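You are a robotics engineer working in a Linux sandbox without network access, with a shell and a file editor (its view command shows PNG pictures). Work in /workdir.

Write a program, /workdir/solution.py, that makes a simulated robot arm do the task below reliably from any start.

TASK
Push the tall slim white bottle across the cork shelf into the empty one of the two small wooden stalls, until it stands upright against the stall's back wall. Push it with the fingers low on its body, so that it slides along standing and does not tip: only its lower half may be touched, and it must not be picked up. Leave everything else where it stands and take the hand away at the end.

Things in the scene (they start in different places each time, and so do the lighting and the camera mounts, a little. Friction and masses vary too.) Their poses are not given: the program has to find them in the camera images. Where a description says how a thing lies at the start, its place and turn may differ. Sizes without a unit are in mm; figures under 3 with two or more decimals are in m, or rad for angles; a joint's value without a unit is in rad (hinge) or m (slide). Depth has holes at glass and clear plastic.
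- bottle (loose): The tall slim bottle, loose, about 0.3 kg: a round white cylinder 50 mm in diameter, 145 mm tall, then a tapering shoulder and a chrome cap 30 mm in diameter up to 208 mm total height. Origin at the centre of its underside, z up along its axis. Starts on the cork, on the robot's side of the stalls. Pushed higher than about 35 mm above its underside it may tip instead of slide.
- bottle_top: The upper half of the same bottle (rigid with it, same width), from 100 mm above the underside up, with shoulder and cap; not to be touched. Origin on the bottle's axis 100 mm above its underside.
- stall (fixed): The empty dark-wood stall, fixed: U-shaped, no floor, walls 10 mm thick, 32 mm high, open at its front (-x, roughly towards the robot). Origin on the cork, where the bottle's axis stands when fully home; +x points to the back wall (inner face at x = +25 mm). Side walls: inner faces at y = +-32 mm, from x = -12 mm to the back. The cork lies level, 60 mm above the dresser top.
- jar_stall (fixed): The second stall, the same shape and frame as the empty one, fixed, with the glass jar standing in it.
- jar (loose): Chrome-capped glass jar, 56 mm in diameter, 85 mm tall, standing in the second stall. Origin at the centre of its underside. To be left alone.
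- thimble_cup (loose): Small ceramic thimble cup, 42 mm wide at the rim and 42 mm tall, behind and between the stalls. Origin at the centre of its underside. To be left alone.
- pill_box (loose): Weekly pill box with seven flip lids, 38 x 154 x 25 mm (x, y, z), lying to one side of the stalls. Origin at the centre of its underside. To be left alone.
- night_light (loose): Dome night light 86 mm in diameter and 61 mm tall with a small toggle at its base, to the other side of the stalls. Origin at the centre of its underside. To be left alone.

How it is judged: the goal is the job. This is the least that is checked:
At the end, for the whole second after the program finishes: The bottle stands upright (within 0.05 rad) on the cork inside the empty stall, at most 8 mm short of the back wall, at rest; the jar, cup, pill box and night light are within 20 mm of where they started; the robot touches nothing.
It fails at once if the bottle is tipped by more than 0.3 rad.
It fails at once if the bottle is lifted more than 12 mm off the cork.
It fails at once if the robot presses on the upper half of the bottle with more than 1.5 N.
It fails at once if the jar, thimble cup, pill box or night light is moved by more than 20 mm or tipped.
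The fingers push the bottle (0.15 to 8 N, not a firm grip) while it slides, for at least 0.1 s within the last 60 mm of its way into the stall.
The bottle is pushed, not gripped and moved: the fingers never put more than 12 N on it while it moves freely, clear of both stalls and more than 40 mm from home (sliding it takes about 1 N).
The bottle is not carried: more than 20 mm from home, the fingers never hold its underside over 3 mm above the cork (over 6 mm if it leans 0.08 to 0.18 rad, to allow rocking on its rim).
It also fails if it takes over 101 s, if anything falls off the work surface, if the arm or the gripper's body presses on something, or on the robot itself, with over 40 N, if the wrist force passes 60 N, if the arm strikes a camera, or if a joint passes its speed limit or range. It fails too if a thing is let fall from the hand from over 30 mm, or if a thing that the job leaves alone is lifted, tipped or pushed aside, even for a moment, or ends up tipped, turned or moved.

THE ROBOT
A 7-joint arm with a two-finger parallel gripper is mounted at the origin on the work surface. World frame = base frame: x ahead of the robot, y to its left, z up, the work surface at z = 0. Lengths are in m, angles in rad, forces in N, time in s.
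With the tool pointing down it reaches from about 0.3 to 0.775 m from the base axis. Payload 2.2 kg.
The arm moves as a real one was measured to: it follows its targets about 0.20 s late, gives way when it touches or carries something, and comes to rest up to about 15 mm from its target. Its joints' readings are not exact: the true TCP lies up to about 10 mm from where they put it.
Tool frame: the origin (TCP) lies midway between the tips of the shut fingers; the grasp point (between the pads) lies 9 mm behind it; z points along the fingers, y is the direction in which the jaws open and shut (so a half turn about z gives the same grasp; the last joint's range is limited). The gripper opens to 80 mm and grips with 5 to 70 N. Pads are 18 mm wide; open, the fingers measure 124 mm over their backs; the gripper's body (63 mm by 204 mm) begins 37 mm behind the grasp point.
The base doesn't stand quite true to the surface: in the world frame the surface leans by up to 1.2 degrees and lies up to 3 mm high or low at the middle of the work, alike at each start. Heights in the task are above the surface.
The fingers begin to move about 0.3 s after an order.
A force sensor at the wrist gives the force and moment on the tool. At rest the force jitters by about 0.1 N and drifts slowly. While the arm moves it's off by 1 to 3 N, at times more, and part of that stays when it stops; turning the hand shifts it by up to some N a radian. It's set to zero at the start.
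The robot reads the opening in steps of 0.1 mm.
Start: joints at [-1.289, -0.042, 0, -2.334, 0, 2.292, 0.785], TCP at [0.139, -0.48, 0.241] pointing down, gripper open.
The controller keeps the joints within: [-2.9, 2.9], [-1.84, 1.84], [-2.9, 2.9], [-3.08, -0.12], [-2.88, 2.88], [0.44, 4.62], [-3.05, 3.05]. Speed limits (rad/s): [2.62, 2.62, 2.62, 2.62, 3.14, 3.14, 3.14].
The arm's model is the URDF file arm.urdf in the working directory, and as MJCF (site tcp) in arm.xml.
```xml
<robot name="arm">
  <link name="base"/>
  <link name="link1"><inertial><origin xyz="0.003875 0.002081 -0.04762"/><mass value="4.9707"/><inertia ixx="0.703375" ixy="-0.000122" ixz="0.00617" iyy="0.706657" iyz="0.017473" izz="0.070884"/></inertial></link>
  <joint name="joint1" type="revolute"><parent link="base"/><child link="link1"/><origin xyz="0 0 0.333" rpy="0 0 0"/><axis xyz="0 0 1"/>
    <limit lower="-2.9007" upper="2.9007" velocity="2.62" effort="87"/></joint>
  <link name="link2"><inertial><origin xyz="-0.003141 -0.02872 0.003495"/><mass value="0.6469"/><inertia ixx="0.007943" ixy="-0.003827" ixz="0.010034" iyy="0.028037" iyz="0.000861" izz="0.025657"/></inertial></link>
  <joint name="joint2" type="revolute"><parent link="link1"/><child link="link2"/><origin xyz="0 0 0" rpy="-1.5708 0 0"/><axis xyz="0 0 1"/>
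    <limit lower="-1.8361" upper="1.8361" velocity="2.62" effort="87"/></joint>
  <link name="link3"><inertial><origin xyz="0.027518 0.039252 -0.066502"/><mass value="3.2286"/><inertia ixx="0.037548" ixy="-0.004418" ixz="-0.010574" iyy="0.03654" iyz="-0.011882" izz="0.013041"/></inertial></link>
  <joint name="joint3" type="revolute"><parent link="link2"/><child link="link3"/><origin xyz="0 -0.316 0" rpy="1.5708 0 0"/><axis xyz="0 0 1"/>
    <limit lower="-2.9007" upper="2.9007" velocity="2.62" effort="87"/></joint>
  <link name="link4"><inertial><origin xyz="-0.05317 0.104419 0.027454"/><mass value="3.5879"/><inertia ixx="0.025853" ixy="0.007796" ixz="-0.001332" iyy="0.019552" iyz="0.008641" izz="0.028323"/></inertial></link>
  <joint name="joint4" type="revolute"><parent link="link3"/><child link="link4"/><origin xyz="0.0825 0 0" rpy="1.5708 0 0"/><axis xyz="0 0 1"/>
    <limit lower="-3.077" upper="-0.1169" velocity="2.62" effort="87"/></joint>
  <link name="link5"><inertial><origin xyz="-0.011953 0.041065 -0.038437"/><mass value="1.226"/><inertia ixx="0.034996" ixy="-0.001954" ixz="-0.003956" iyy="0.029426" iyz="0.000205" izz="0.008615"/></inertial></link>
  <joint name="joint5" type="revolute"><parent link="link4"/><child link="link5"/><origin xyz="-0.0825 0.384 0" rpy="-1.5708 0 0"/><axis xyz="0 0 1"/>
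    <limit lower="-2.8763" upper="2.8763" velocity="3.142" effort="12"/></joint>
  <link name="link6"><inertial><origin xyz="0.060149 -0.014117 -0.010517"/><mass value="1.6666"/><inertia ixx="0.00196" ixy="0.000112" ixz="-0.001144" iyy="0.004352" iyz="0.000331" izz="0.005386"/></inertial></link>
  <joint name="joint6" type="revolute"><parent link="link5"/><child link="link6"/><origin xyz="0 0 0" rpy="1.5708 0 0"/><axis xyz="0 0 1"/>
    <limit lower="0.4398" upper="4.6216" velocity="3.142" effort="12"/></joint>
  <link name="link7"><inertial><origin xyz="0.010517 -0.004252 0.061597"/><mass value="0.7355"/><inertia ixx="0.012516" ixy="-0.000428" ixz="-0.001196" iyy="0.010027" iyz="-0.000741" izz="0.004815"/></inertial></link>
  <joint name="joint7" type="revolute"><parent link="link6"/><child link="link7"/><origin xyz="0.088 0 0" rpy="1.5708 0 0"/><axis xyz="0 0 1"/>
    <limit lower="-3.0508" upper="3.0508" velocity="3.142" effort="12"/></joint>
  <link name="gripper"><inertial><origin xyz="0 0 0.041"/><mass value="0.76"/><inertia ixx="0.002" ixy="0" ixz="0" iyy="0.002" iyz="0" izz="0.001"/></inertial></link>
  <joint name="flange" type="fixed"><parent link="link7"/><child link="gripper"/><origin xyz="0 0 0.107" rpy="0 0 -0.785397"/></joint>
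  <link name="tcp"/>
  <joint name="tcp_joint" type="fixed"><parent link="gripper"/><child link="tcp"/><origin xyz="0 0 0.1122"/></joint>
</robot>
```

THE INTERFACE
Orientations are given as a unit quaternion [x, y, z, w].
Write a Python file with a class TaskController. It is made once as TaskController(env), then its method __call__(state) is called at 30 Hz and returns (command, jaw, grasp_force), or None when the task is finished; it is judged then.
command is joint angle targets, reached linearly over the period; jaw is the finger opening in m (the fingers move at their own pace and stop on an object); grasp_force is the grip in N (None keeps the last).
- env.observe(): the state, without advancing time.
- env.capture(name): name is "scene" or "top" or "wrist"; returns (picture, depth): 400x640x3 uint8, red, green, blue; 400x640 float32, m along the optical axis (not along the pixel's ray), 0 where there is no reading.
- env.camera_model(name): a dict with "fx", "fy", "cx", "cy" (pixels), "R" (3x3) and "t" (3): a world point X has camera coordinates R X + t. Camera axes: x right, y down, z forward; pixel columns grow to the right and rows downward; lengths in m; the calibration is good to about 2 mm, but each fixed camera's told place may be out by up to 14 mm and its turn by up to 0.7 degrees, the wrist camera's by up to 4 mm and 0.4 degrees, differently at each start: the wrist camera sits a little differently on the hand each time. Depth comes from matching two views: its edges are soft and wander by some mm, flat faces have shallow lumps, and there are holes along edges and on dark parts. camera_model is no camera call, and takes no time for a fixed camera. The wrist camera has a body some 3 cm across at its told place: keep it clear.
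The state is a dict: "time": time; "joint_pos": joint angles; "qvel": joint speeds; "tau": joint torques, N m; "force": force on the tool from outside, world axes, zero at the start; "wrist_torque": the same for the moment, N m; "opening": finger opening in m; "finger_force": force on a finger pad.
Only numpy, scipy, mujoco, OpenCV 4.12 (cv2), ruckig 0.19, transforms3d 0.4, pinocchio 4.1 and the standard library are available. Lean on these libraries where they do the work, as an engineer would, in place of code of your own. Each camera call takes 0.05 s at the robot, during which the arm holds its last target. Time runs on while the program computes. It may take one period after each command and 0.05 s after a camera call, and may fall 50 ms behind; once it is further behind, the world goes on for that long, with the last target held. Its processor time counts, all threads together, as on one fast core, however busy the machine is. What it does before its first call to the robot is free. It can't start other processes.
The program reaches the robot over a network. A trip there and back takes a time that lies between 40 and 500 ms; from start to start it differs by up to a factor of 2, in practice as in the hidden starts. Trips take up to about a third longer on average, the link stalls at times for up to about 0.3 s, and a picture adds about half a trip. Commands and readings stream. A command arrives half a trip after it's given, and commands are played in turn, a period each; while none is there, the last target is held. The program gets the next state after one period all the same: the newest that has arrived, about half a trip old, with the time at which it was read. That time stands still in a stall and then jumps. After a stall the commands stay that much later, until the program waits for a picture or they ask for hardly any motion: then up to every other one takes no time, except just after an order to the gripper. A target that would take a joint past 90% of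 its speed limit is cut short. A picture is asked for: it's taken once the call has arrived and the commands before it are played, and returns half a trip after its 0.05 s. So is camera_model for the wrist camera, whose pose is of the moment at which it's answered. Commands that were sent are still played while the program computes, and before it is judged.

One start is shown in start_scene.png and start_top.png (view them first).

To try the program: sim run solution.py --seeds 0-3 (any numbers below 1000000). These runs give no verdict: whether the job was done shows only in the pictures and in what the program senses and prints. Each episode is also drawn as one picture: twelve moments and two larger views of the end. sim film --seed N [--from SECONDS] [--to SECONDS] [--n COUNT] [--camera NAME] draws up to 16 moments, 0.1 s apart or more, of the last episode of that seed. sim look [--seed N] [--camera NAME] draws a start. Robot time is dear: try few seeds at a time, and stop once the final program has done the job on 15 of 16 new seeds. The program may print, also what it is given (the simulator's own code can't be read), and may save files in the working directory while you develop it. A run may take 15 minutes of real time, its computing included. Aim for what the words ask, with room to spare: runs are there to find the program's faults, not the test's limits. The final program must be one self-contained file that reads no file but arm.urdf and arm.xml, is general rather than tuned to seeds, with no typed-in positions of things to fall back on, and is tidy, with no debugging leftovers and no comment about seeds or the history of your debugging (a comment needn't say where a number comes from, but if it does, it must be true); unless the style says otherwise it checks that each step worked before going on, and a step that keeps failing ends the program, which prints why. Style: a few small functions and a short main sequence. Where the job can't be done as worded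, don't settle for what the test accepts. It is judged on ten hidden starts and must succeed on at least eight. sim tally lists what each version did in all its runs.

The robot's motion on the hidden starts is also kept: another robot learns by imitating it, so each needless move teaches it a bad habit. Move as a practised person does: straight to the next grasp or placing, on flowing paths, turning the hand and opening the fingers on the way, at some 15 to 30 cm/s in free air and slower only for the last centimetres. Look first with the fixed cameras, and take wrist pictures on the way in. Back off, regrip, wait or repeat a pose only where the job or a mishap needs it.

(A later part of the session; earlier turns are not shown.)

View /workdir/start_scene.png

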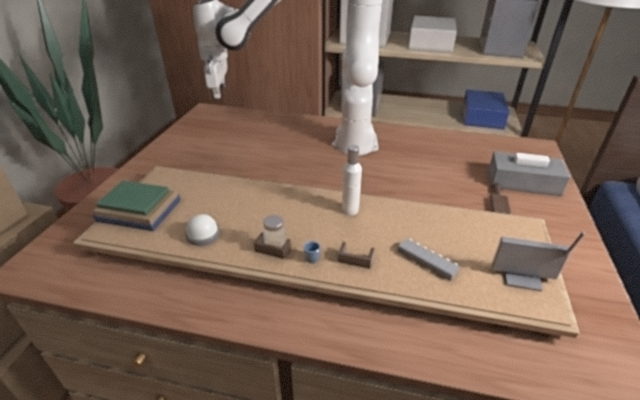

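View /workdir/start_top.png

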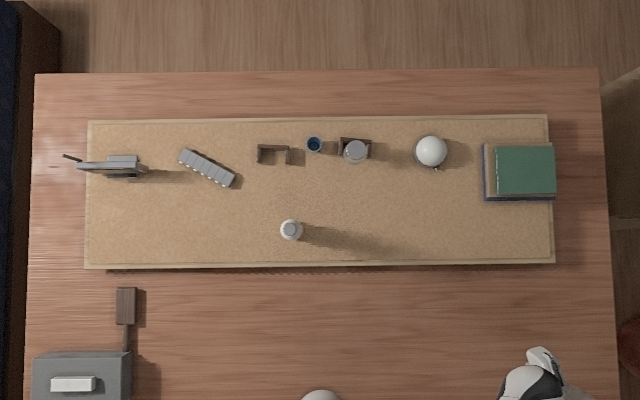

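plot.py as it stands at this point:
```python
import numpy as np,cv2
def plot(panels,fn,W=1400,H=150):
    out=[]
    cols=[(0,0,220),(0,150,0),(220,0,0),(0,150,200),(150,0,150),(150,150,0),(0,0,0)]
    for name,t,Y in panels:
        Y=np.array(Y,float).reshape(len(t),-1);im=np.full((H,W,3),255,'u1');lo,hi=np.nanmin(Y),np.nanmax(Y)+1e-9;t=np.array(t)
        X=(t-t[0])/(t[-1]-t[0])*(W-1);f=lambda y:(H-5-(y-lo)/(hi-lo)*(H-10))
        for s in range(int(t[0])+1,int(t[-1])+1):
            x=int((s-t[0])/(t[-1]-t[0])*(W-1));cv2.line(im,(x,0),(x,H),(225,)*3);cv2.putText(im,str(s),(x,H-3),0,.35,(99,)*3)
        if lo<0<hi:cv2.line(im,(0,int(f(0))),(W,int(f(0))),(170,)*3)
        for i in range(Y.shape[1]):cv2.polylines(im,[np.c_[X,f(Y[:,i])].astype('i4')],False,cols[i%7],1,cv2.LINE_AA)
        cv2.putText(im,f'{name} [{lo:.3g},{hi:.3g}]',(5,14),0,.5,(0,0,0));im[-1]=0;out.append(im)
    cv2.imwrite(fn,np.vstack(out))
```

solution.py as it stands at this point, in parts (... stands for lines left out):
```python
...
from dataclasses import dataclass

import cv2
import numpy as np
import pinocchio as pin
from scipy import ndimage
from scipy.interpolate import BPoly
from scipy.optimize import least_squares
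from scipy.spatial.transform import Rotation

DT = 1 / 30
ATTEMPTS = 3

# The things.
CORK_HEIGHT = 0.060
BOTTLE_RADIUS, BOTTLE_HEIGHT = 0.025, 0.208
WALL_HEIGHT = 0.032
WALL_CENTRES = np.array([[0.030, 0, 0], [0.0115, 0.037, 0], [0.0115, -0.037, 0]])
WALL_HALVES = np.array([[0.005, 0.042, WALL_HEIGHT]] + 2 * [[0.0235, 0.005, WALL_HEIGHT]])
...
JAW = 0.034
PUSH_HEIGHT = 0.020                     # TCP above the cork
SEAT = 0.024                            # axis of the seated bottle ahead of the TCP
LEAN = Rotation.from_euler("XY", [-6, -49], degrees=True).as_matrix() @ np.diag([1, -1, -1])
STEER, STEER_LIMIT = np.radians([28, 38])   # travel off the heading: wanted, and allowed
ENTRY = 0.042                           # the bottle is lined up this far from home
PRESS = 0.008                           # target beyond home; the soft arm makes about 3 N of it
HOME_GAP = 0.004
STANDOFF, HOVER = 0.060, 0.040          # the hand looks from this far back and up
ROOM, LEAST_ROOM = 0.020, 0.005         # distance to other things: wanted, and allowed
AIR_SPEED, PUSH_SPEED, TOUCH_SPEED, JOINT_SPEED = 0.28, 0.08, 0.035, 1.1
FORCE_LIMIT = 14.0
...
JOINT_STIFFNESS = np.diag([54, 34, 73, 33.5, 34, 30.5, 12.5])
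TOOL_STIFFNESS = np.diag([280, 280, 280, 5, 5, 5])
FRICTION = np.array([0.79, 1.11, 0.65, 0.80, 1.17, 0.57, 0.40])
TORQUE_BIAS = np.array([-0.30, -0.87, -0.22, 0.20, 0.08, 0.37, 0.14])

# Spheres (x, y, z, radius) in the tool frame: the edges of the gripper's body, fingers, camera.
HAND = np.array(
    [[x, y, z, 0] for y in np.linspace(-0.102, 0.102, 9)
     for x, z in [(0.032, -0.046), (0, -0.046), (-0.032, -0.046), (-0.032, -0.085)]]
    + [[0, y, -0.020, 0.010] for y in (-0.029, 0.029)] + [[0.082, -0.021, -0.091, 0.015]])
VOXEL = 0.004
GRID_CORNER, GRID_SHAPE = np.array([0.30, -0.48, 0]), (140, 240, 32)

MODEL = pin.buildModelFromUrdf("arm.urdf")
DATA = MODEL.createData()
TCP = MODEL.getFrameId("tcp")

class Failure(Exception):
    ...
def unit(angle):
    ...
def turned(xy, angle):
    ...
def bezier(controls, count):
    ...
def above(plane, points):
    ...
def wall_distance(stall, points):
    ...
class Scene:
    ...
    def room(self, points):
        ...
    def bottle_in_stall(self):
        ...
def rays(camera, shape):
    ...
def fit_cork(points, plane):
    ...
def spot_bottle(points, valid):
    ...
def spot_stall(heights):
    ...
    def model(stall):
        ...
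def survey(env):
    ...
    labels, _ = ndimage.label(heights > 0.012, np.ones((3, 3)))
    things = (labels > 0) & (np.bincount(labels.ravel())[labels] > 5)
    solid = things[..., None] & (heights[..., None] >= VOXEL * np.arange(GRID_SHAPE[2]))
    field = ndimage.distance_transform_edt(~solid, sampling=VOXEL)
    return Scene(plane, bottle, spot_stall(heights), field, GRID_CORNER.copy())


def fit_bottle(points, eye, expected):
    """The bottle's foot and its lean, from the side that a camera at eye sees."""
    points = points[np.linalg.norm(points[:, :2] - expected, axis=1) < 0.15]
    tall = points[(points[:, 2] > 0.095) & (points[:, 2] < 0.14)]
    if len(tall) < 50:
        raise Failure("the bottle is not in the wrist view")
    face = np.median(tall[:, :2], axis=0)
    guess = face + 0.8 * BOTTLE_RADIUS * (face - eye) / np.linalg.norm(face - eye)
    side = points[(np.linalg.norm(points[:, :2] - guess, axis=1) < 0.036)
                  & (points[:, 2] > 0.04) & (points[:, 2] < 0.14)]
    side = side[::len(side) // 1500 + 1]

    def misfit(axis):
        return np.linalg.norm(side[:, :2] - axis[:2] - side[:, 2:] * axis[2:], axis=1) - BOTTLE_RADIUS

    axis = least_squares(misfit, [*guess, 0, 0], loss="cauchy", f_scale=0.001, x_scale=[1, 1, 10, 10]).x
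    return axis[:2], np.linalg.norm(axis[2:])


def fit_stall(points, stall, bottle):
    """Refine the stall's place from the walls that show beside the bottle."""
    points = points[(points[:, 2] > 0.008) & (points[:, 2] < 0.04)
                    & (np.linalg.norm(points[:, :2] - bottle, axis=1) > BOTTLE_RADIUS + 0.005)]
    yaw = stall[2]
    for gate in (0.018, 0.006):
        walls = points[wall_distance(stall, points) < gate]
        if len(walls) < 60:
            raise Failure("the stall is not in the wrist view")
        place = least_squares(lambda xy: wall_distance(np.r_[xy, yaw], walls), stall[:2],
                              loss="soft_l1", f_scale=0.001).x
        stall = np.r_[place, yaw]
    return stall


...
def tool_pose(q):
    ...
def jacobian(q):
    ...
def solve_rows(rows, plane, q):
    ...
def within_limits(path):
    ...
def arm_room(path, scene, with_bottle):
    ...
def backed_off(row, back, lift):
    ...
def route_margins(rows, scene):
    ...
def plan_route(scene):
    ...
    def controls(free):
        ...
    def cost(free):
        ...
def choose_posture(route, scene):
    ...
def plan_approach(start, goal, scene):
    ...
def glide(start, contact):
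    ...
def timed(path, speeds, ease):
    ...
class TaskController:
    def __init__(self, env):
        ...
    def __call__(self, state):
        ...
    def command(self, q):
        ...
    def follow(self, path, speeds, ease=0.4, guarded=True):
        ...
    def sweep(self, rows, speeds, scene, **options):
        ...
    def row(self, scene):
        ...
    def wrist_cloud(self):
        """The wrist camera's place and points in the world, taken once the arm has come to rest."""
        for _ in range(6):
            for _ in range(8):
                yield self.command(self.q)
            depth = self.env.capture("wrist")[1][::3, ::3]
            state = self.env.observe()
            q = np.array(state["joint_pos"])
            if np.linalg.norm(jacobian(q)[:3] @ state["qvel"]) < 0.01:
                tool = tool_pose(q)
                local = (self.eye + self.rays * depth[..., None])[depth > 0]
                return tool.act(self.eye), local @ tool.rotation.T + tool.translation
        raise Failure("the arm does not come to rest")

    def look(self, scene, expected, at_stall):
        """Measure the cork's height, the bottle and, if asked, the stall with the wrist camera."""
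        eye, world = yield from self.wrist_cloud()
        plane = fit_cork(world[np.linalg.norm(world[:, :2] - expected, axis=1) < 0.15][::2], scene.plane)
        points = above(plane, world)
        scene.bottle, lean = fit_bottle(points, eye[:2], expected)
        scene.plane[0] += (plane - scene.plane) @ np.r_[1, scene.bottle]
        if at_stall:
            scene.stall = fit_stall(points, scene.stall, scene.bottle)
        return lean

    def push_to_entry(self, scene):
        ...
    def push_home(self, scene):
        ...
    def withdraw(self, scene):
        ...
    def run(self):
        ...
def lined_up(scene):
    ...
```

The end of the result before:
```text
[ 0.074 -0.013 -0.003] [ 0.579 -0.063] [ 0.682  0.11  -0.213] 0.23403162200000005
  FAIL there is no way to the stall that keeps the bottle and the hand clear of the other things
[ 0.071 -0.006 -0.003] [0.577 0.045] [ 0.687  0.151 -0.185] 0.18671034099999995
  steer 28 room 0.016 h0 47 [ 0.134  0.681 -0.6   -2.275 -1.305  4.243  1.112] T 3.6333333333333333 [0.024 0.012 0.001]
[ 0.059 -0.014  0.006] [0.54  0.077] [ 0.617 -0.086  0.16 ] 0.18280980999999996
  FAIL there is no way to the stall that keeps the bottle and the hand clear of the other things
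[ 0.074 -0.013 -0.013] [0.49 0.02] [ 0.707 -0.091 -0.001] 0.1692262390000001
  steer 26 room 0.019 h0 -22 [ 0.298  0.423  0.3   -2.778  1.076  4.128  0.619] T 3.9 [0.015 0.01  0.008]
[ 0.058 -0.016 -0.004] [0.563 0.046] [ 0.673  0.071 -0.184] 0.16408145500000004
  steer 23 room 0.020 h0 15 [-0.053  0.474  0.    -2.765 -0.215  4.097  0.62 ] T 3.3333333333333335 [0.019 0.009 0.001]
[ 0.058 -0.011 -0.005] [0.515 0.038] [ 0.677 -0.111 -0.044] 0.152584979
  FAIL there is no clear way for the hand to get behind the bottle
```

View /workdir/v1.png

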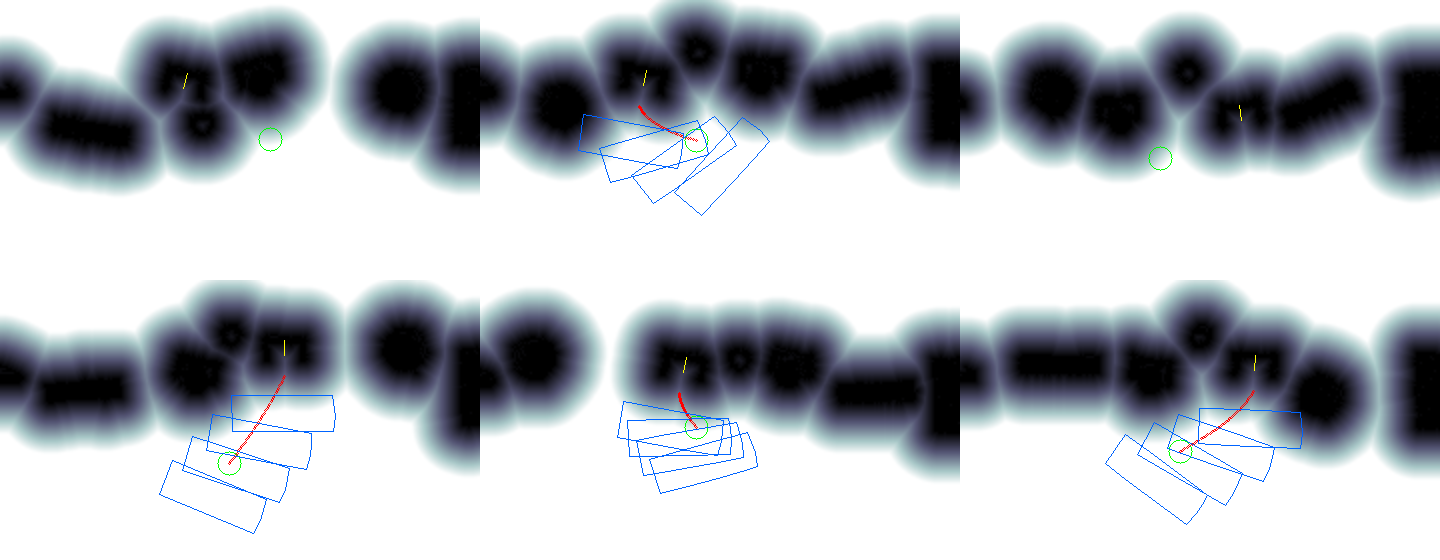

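```bash
cd /workdir; cat > devtail.py <<'E'

import pickle,time as _t
_Base=TaskController
class _Env:
    def __init__(s,e):s.e=e;s.caps=[];s.models={}
    def observe(s):return s.e.observe()
    def camera_model(s,n):m=s.e.camera_model(n);s.models[n]=m;return m
    def capture(s,n):c=s.e.capture(n);s.caps.append((n,c,s.e.observe()));return c
class TaskController(_Base):
    def __init__(s,env):
        s.log=[];s.looks=[];super().__init__(_Env(env))
    def look(s,scene,expected,at_stall):
        b,st,pl=scene.bottle.copy(),scene.stall.copy(),scene.plane.copy()
        r=yield from super().look(scene,expected,at_stall)
        row=s.row(scene);k=s.q;s.q=np.array(s.env.caps[-1][2]['joint_pos']);act=s.row(scene);s.q=k
        f=lambda a:np.round(np.array(a)*1000,1)
        s.looks.append((len(s.log),scene.bottle.copy(),scene.stall.copy(),scene.plane.copy(),np.array(expected),st,pl))
        print('look t=%.1f'%s.state['time'],'bottle',f(scene.bottle),'vs exp',f(scene.bottle-expected),'dstall',f(scene.stall-st)[:2],'dz',f(scene.plane-pl)[0],'in stall',f(scene.bottle_in_stall()),'vs hand',f(turned(scene.bottle-act[:2],-act[3])),'lift',f(act[2]),'track',f(act-row),'lean',np.round(r,3))
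        return r
    def __call__(s,st):
        r=super().__call__(st);s.log.append((st,s.q,r))
        if r is None:
            n=f'data/run_{_t.time():.3f}.pkl';print(n);pickle.dump(dict(log=s.log,caps=s.env.caps,models=s.env.models,looks=s.looks),open(n,'wb'))
        return r
E
cat solution.py devtail.py > dev.py; sim run dev.py --seeds 3-4
```

```text
seed 3: ran (13.14 s, 0.35 s of it while the program computed)
  peaks (forces smoothed over 0.04 s; joint_speed as a share of its limit): {'wrist_N': 1.27, 'joint_speed': 0.41}
  printed:
    look t=4.8 bottle [495.5  31.1] vs exp [ 4.8 12. ] dstall [0. 0.] dz -0.5 in stall [-210.9  123.1] vs hand [58.6 14.7] lift 38.0 track [ 0.5 -1.7 -2.5 -8.7] lean 0.003
    look t=9.6 bottle [492.  -69.2] vs exp [-177.5   10.3] dstall [-11.9  -5.2] dz -2.7 in stall [-207.5   16. ] vs hand [-175.6   14.3] lift 2.3 track [-1.9 -4.4 -0.4 -5.8] lean 1.906
    look t=11.4 bottle [585.3 -35. ] vs exp [93.3 34.2] dstall [-1.3  2. ] dz 1.0 in stall [-112.8   47.9] vs hand [ 5.2 47.4] lift 55.6 track [ 0.7 -2.6  1.9 -3.2] lean 0.793
    The bottle is 113 mm short and 48 mm off centre.
    Giving up: there is no clear way for the hand to get behind the bottle
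    data/run_1799219577.004.pkl
seed 4: ran (11.28 s, 0.33 s of it while the program computed)
  peaks (forces smoothed over 0.04 s; joint_speed as a share of its limit): {'wrist_N': 1.72, 'joint_speed': 0.35}
  printed:
    look t=4.3 bottle [581.9  44.6] vs exp [18.5 -1.9] dstall [0. 0.] dz 14.4 in stall [-84.8 -43.5] vs hand [77.  -8.4] lift 24.9 track [-0.   1.3 -0.7  5.9] lean 0.003
    look t=7.7 bottle [490.8 149.7] vs exp [-159.8   72.4] dstall [-1.1 -1.5] dz -1.9 in stall [-211.7   42.6] vs hand [-169.2   40.7] lift 3.8 track [-1.4  0.1  2.  -2.8] lean 1.88
    look t=9.5 bottle [570.5  85.7] vs exp [ 79.7 -64. ] dstall [-0.9  1.5] dz 1.8 in stall [-120.2   -6.6] vs hand [ 8.9 -6.4] lift 54.3 track [ 0.8 -0.7  2.3 -3.2] lean 0.64
    The bottle is 120 mm short and -7 mm off centre.
    Giving up: there is no clear way for the hand to get behind the bottle
    data/run_1799219576.254.pkl
seed 3 drawn, picture: /workdir/pics/film_10_3.png
seed 4 drawn, picture: /workdir/pics/film_10_4.png
2 run
```

```bash
cd /workdir; cat > showcaps.py <<'E'
import pickle,sys,cv2,numpy as np
rows=[]
for f in sys.argv[1:]:
    d=pickle.load(open(f,'rb'));c=[c for n,c,s in d['caps'] if n=='wrist'][:3]
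    rows.append(np.hstack([im[...,::-1] for im,dp in c]))
    rows.append(np.hstack([cv2.applyColorMap(np.clip(dp/.3*255,0,255).astype('u1'),cv2.COLORMAP_JET)*(dp>0)[...,None].astype('u1') for im,dp in c]))
    print([dp[dp>0].min() for im,dp in c])
cv2.imwrite('v1.png',cv2.resize(np.vstack(rows),None,fx=.8,fy=.8))
E
python showcaps.py data/run_*
```

View /workdir/v1.png

View /workdir/pics/film_10_3.png

```text
[np.float32(0.06619588), np.float32(0.050000004), np.float32(0.06632951)]
[np.float32(0.06971003), np.float32(0.050000094), np.float32(0.07340119)]
```

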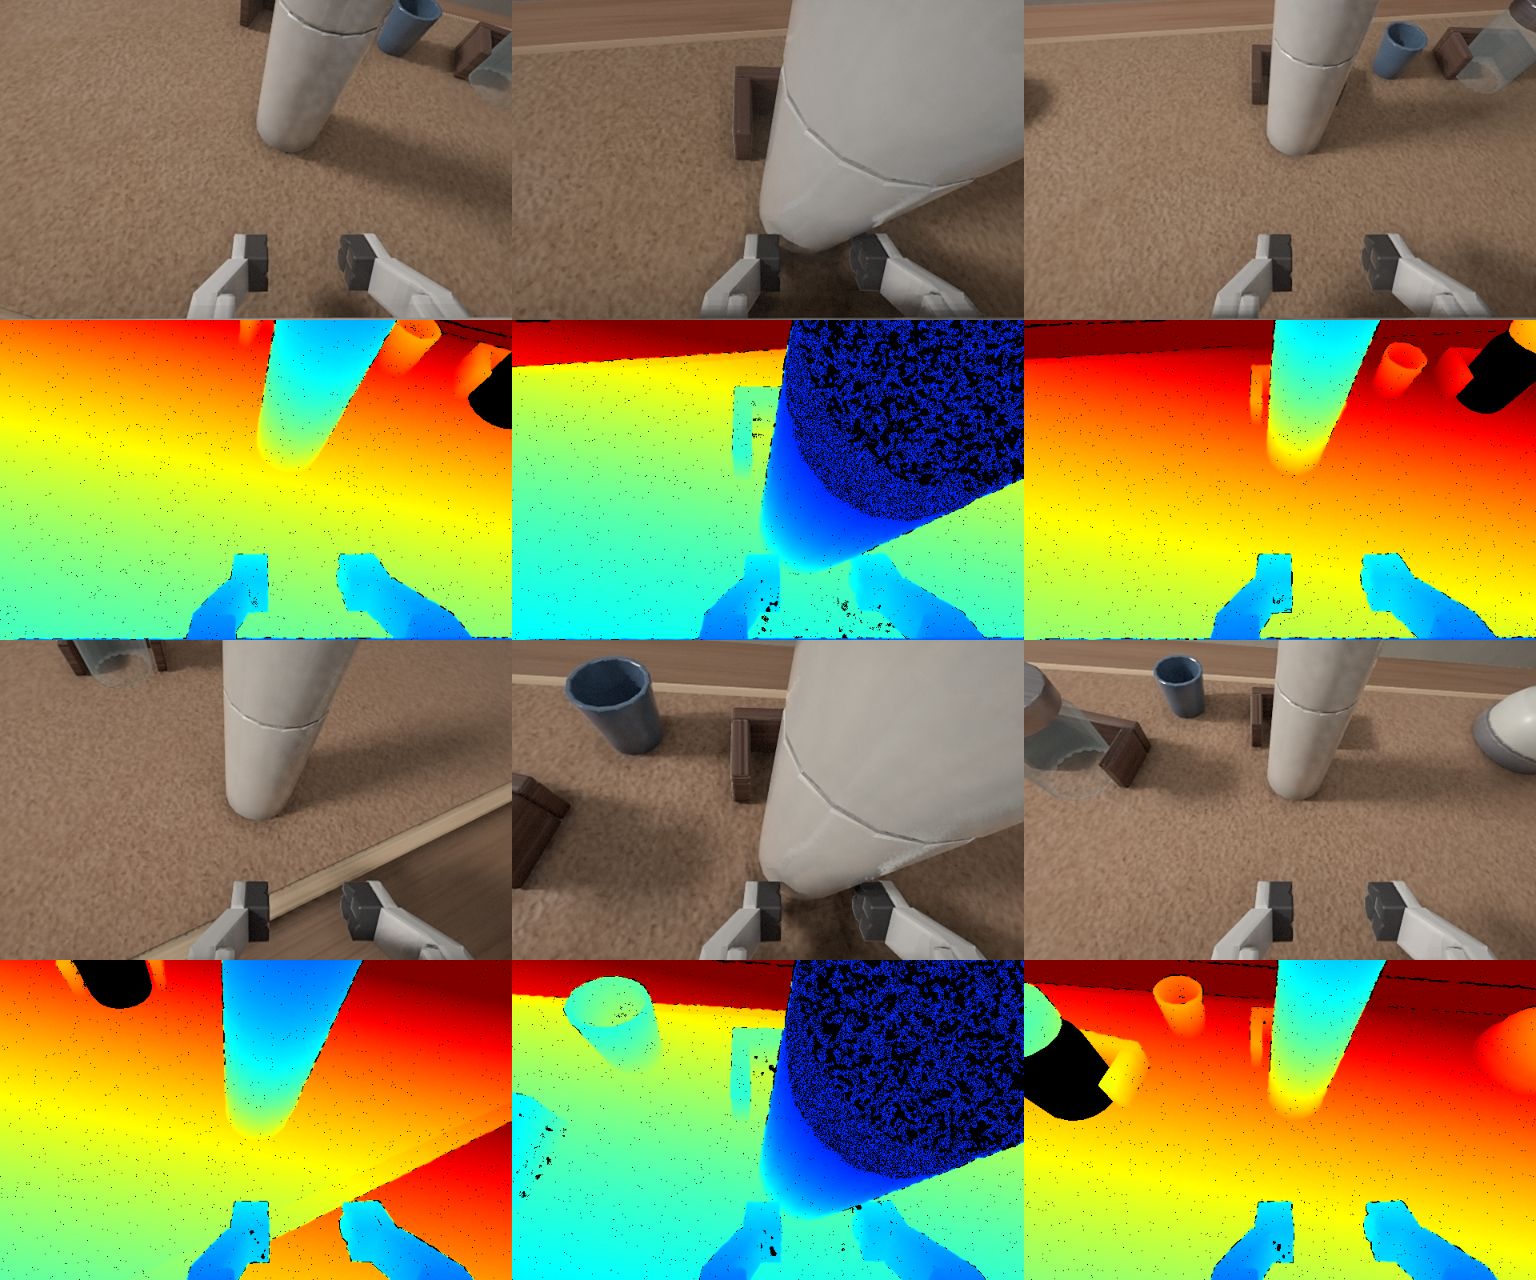

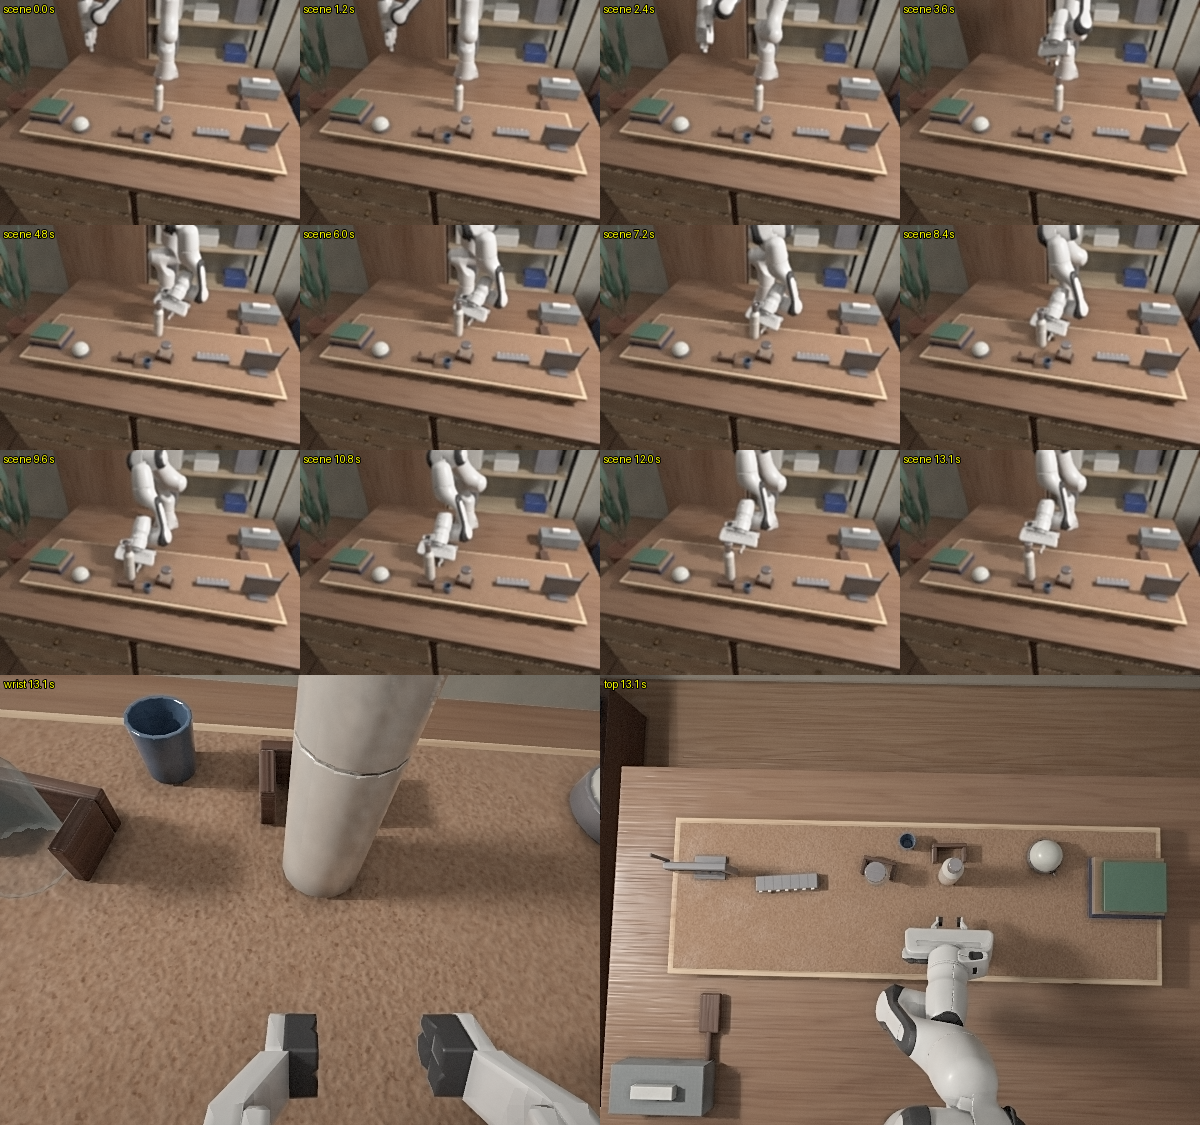

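```bash
cd /workdir; python - <<'E'
s=open('solution.py').read()
a=s.index('def fit_bottle');b=s.index('def fit_stall')
s=s[:a]+'''def fit_bottle(points, expected):
    """The bottle's foot and its lean, from the side of it that the wrist camera sees."""
    side = points[(np.linalg.norm(points[:, :2] - expected, axis=1) < 0.10)
                  & (points[:, 2] > 0.036) & (points[:, 2] < 0.14)]
    side = side[::len(side) // 600 + 1]
    centres = expected + VOXEL * (np.indices((33, 33)).reshape(2, -1).T - 16)
    votes = np.abs(cdist(centres, side[:, :2]) - BOTTLE_RADIUS) < 0.003
    best = votes.sum(1).argmax()
    if votes[best].sum() < 100:
        raise Failure("the bottle is not in the wrist view")
    side = side[np.linalg.norm(side[:, :2] - centres[best], axis=1) < BOTTLE_RADIUS + 0.01]

    def misfit(axis):
        return np.linalg.norm(side[:, :2] - axis[:2] - side[:, 2:] * axis[2:], axis=1) - BOTTLE_RADIUS

    axis = least_squares(misfit, [*centres[best], 0, 0], loss="cauchy", f_scale=0.001, x_scale=[1, 1, 10, 10]).x
    return axis[:2], np.linalg.norm(axis[2:])


'''+s[b:]
s=s.replace("from scipy.spatial.transform","from scipy.spatial.distance import cdist\nfrom scipy.spatial.transform")
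s=s.replace('''[depth > 0]
                return tool.act(self.eye), local @''','''[depth > NEAREST_DEPTH]
                hand = (local[:, 0] < 0.016) & (local[:, 2] < 0.004) | (local[:, 0] < 0.036) & (local[:, 2] < -0.04)
                return local[~hand] @''')
s=s.replace("eye, world = yield","world = yield").replace("points, eye[:2], expected","points, expected").replace("camera's place and points in","camera's points in")
s=s.replace("VOXEL = 0.004","NEAREST_DEPTH = 0.058                   # the wrist camera reads nothing true closer than this\nVOXEL = 0.004")
open('solution.py','w').write(s)
E
cat > rep.py <<'E'
import pickle,sys,numpy as np,cv2
import solution as S
from plot import plot
np.set_printoptions(precision=1,suppress=True,linewidth=200)
ims=[];P=[]
for f in sys.argv[1:]:
    d=pickle.load(open(f,'rb'));cam=d['models']['wrist'];o,ray=S.rays(cam,(400,640));T0=S.tool_pose(np.array(d['log'][0][0]['joint_pos']));eye=T0.actInv(o);rays=ray@T0.rotation
    caps=[(c,s) for n,c,s in d['caps'] if n=='wrist'];row=[]
    for (c,s),lk in zip(caps,d['looks']):
        T=S.tool_pose(np.array(s['joint_pos']));loc=(eye+rays*c[1][...,None])[c[1]>.058]
        hand=(loc[:,0]<.016)&(loc[:,2]<.004)|(loc[:,0]<.036)&(loc[:,2]<-.04)
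        W=loc@T.rotation.T+T.translation;tn=T.rotation@S.LEAN.T;h=np.arctan2(tn[1,0],tn[0,0]);seat=T.translation[:2]+S.SEAT*S.unit(h)
        k=len(row);exp=lk[4] if k<2 else b
        w=W[~hand][::9];pl=S.fit_cork(w[np.linalg.norm(w[:,:2]-exp,axis=1)<.15],lk[6]);p=S.above(pl,w);b,lean=S.fit_bottle(p,exp)
        st0=d['looks'][1][5]
        try: st=S.fit_stall(p,st0,b)
        except S.Failure: st=st0
        print('plane',pl*1000,'top',lk[6]*1000,'z',1000*pl@np.r_[1,b],'b',b*1000,'vs seat',S.turned(b-seat,-h)*1000,'lean %.3f'%lean,'dstall',(st-st0)*1000,'in',S.turned(b-st[:2],-st[2])*1000)
        A=S.above(pl,W);A=A[A[:,2]>.006];im=np.full((480,480,3),255,'u1');px=lambda p:(240-S.turned(np.array(p)-b,-st[2])[...,::-1]*3000).astype(int)
        u=px(A[:,:2]);ok=((u>=0)&(u<480)).all(1);im[u[ok,1],u[ok,0]]=cv2.applyColorMap(np.clip(A[ok,2]*2500,0,255).astype('u1')[:,None],cv2.COLORMAP_JET)[:,0]
        cv2.circle(im,(240,240),75,(0,0,0));U=np.array([[-12,32],[25,32],[25,-32],[-12,-32],[-12,-42],[35,-42],[35,42],[-12,42]])/1000
        cv2.polylines(im,[px(st[:2]+S.turned(U,st[2])).astype('i4')],True,(0,0,0));row.append(im)
    ims.append(np.hstack(row[:3]))
    L=d['log'];t=np.arange(len(L))/30;a=np.array([S.tool_pose(np.array(l[0]['joint_pos'])).translation for l in L]);r=np.array([S.tool_pose(l[1]).translation for l in L])
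    i0=d['looks'][0][0];e=[]
    for i in range(i0,len(L)):
        H=np.array([np.interp(np.linspace(max(i-25,0),i,200),np.arange(len(r)),r[:,j]) for j in range(3)]).T;e.append((a[i]-H[np.linalg.norm(H-a[i],axis=1).argmin()])*1000)
    P+=[('cross err',t[i0:],e),('force',t[i0:],[l[0]['force'] for l in L[i0:]]),('z',t[i0:],np.minimum(np.c_[a[i0:,2],r[i0:,2]]*1000,r[i0:,2].min()*1000+15)),('speed',t[i0:],np.linalg.norm(np.gradient(a,axis=0),axis=1)[i0:]*30)]
cv2.imwrite('v1.png',np.vstack(ims));plot(P,'v2.png',H=110)
E
python rep.py data/run_*
```

View /workdir/v1.png

View /workdir/v2.png

```text
plane [ 61.6   3.  -11.8] top [ 57.4 -15.2  -3.9] z 62.78218242956869 b [582.   44.5] vs seat [77.  -8.5] lean 0.003 dstall [-5.2  3.6  0. ] in [-97.4 -47.8]
plane [ 62.8   3.6 -18.6] top [ 71.8 -15.2  -3.9] z 63.75563015758455 b [651.1  76.9] vs seat [ 2.1 -0.2] lean 0.002 dstall [-1.2 -1.3  0. ] in [-40.5   1.1]
plane [ 64.1   0.1 -16.4] top [ 69.9 -15.2  -3.9] z 62.88285331024596 b [650.7  78.4] vs seat [89.1  1.8] lean 0.002 dstall [-2.2 -1.   0. ] in [-40.1   2.4]
plane [64.3  5.8 -6.5] top [ 74.1 -12.6 -12.5] z 66.92793800628245 b [495.3  30.8] vs seat [58.6 14.4] lean 0.006 dstall [0. 0. 0.] in [-215.8  110.8]
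plane [ 63.6   1.6 -19.2] top [ 73.6 -12.6 -12.5] z 66.22667244052313 b [666.4 -83.9] vs seat [-1.2  0. ] lean 0.002 dstall [-2.8 -4.9  0. ] in [-42.3   0.5]
plane [ 64.6  -0.4 -15.7] top [ 70.8 -12.6 -12.5] z 65.65206031615729 b [665.6 -82. ] vs seat [85.5  0.4] lean 0.001 dstall [-13.3  -3.5   0. ] in [-32.6   1. ]
```

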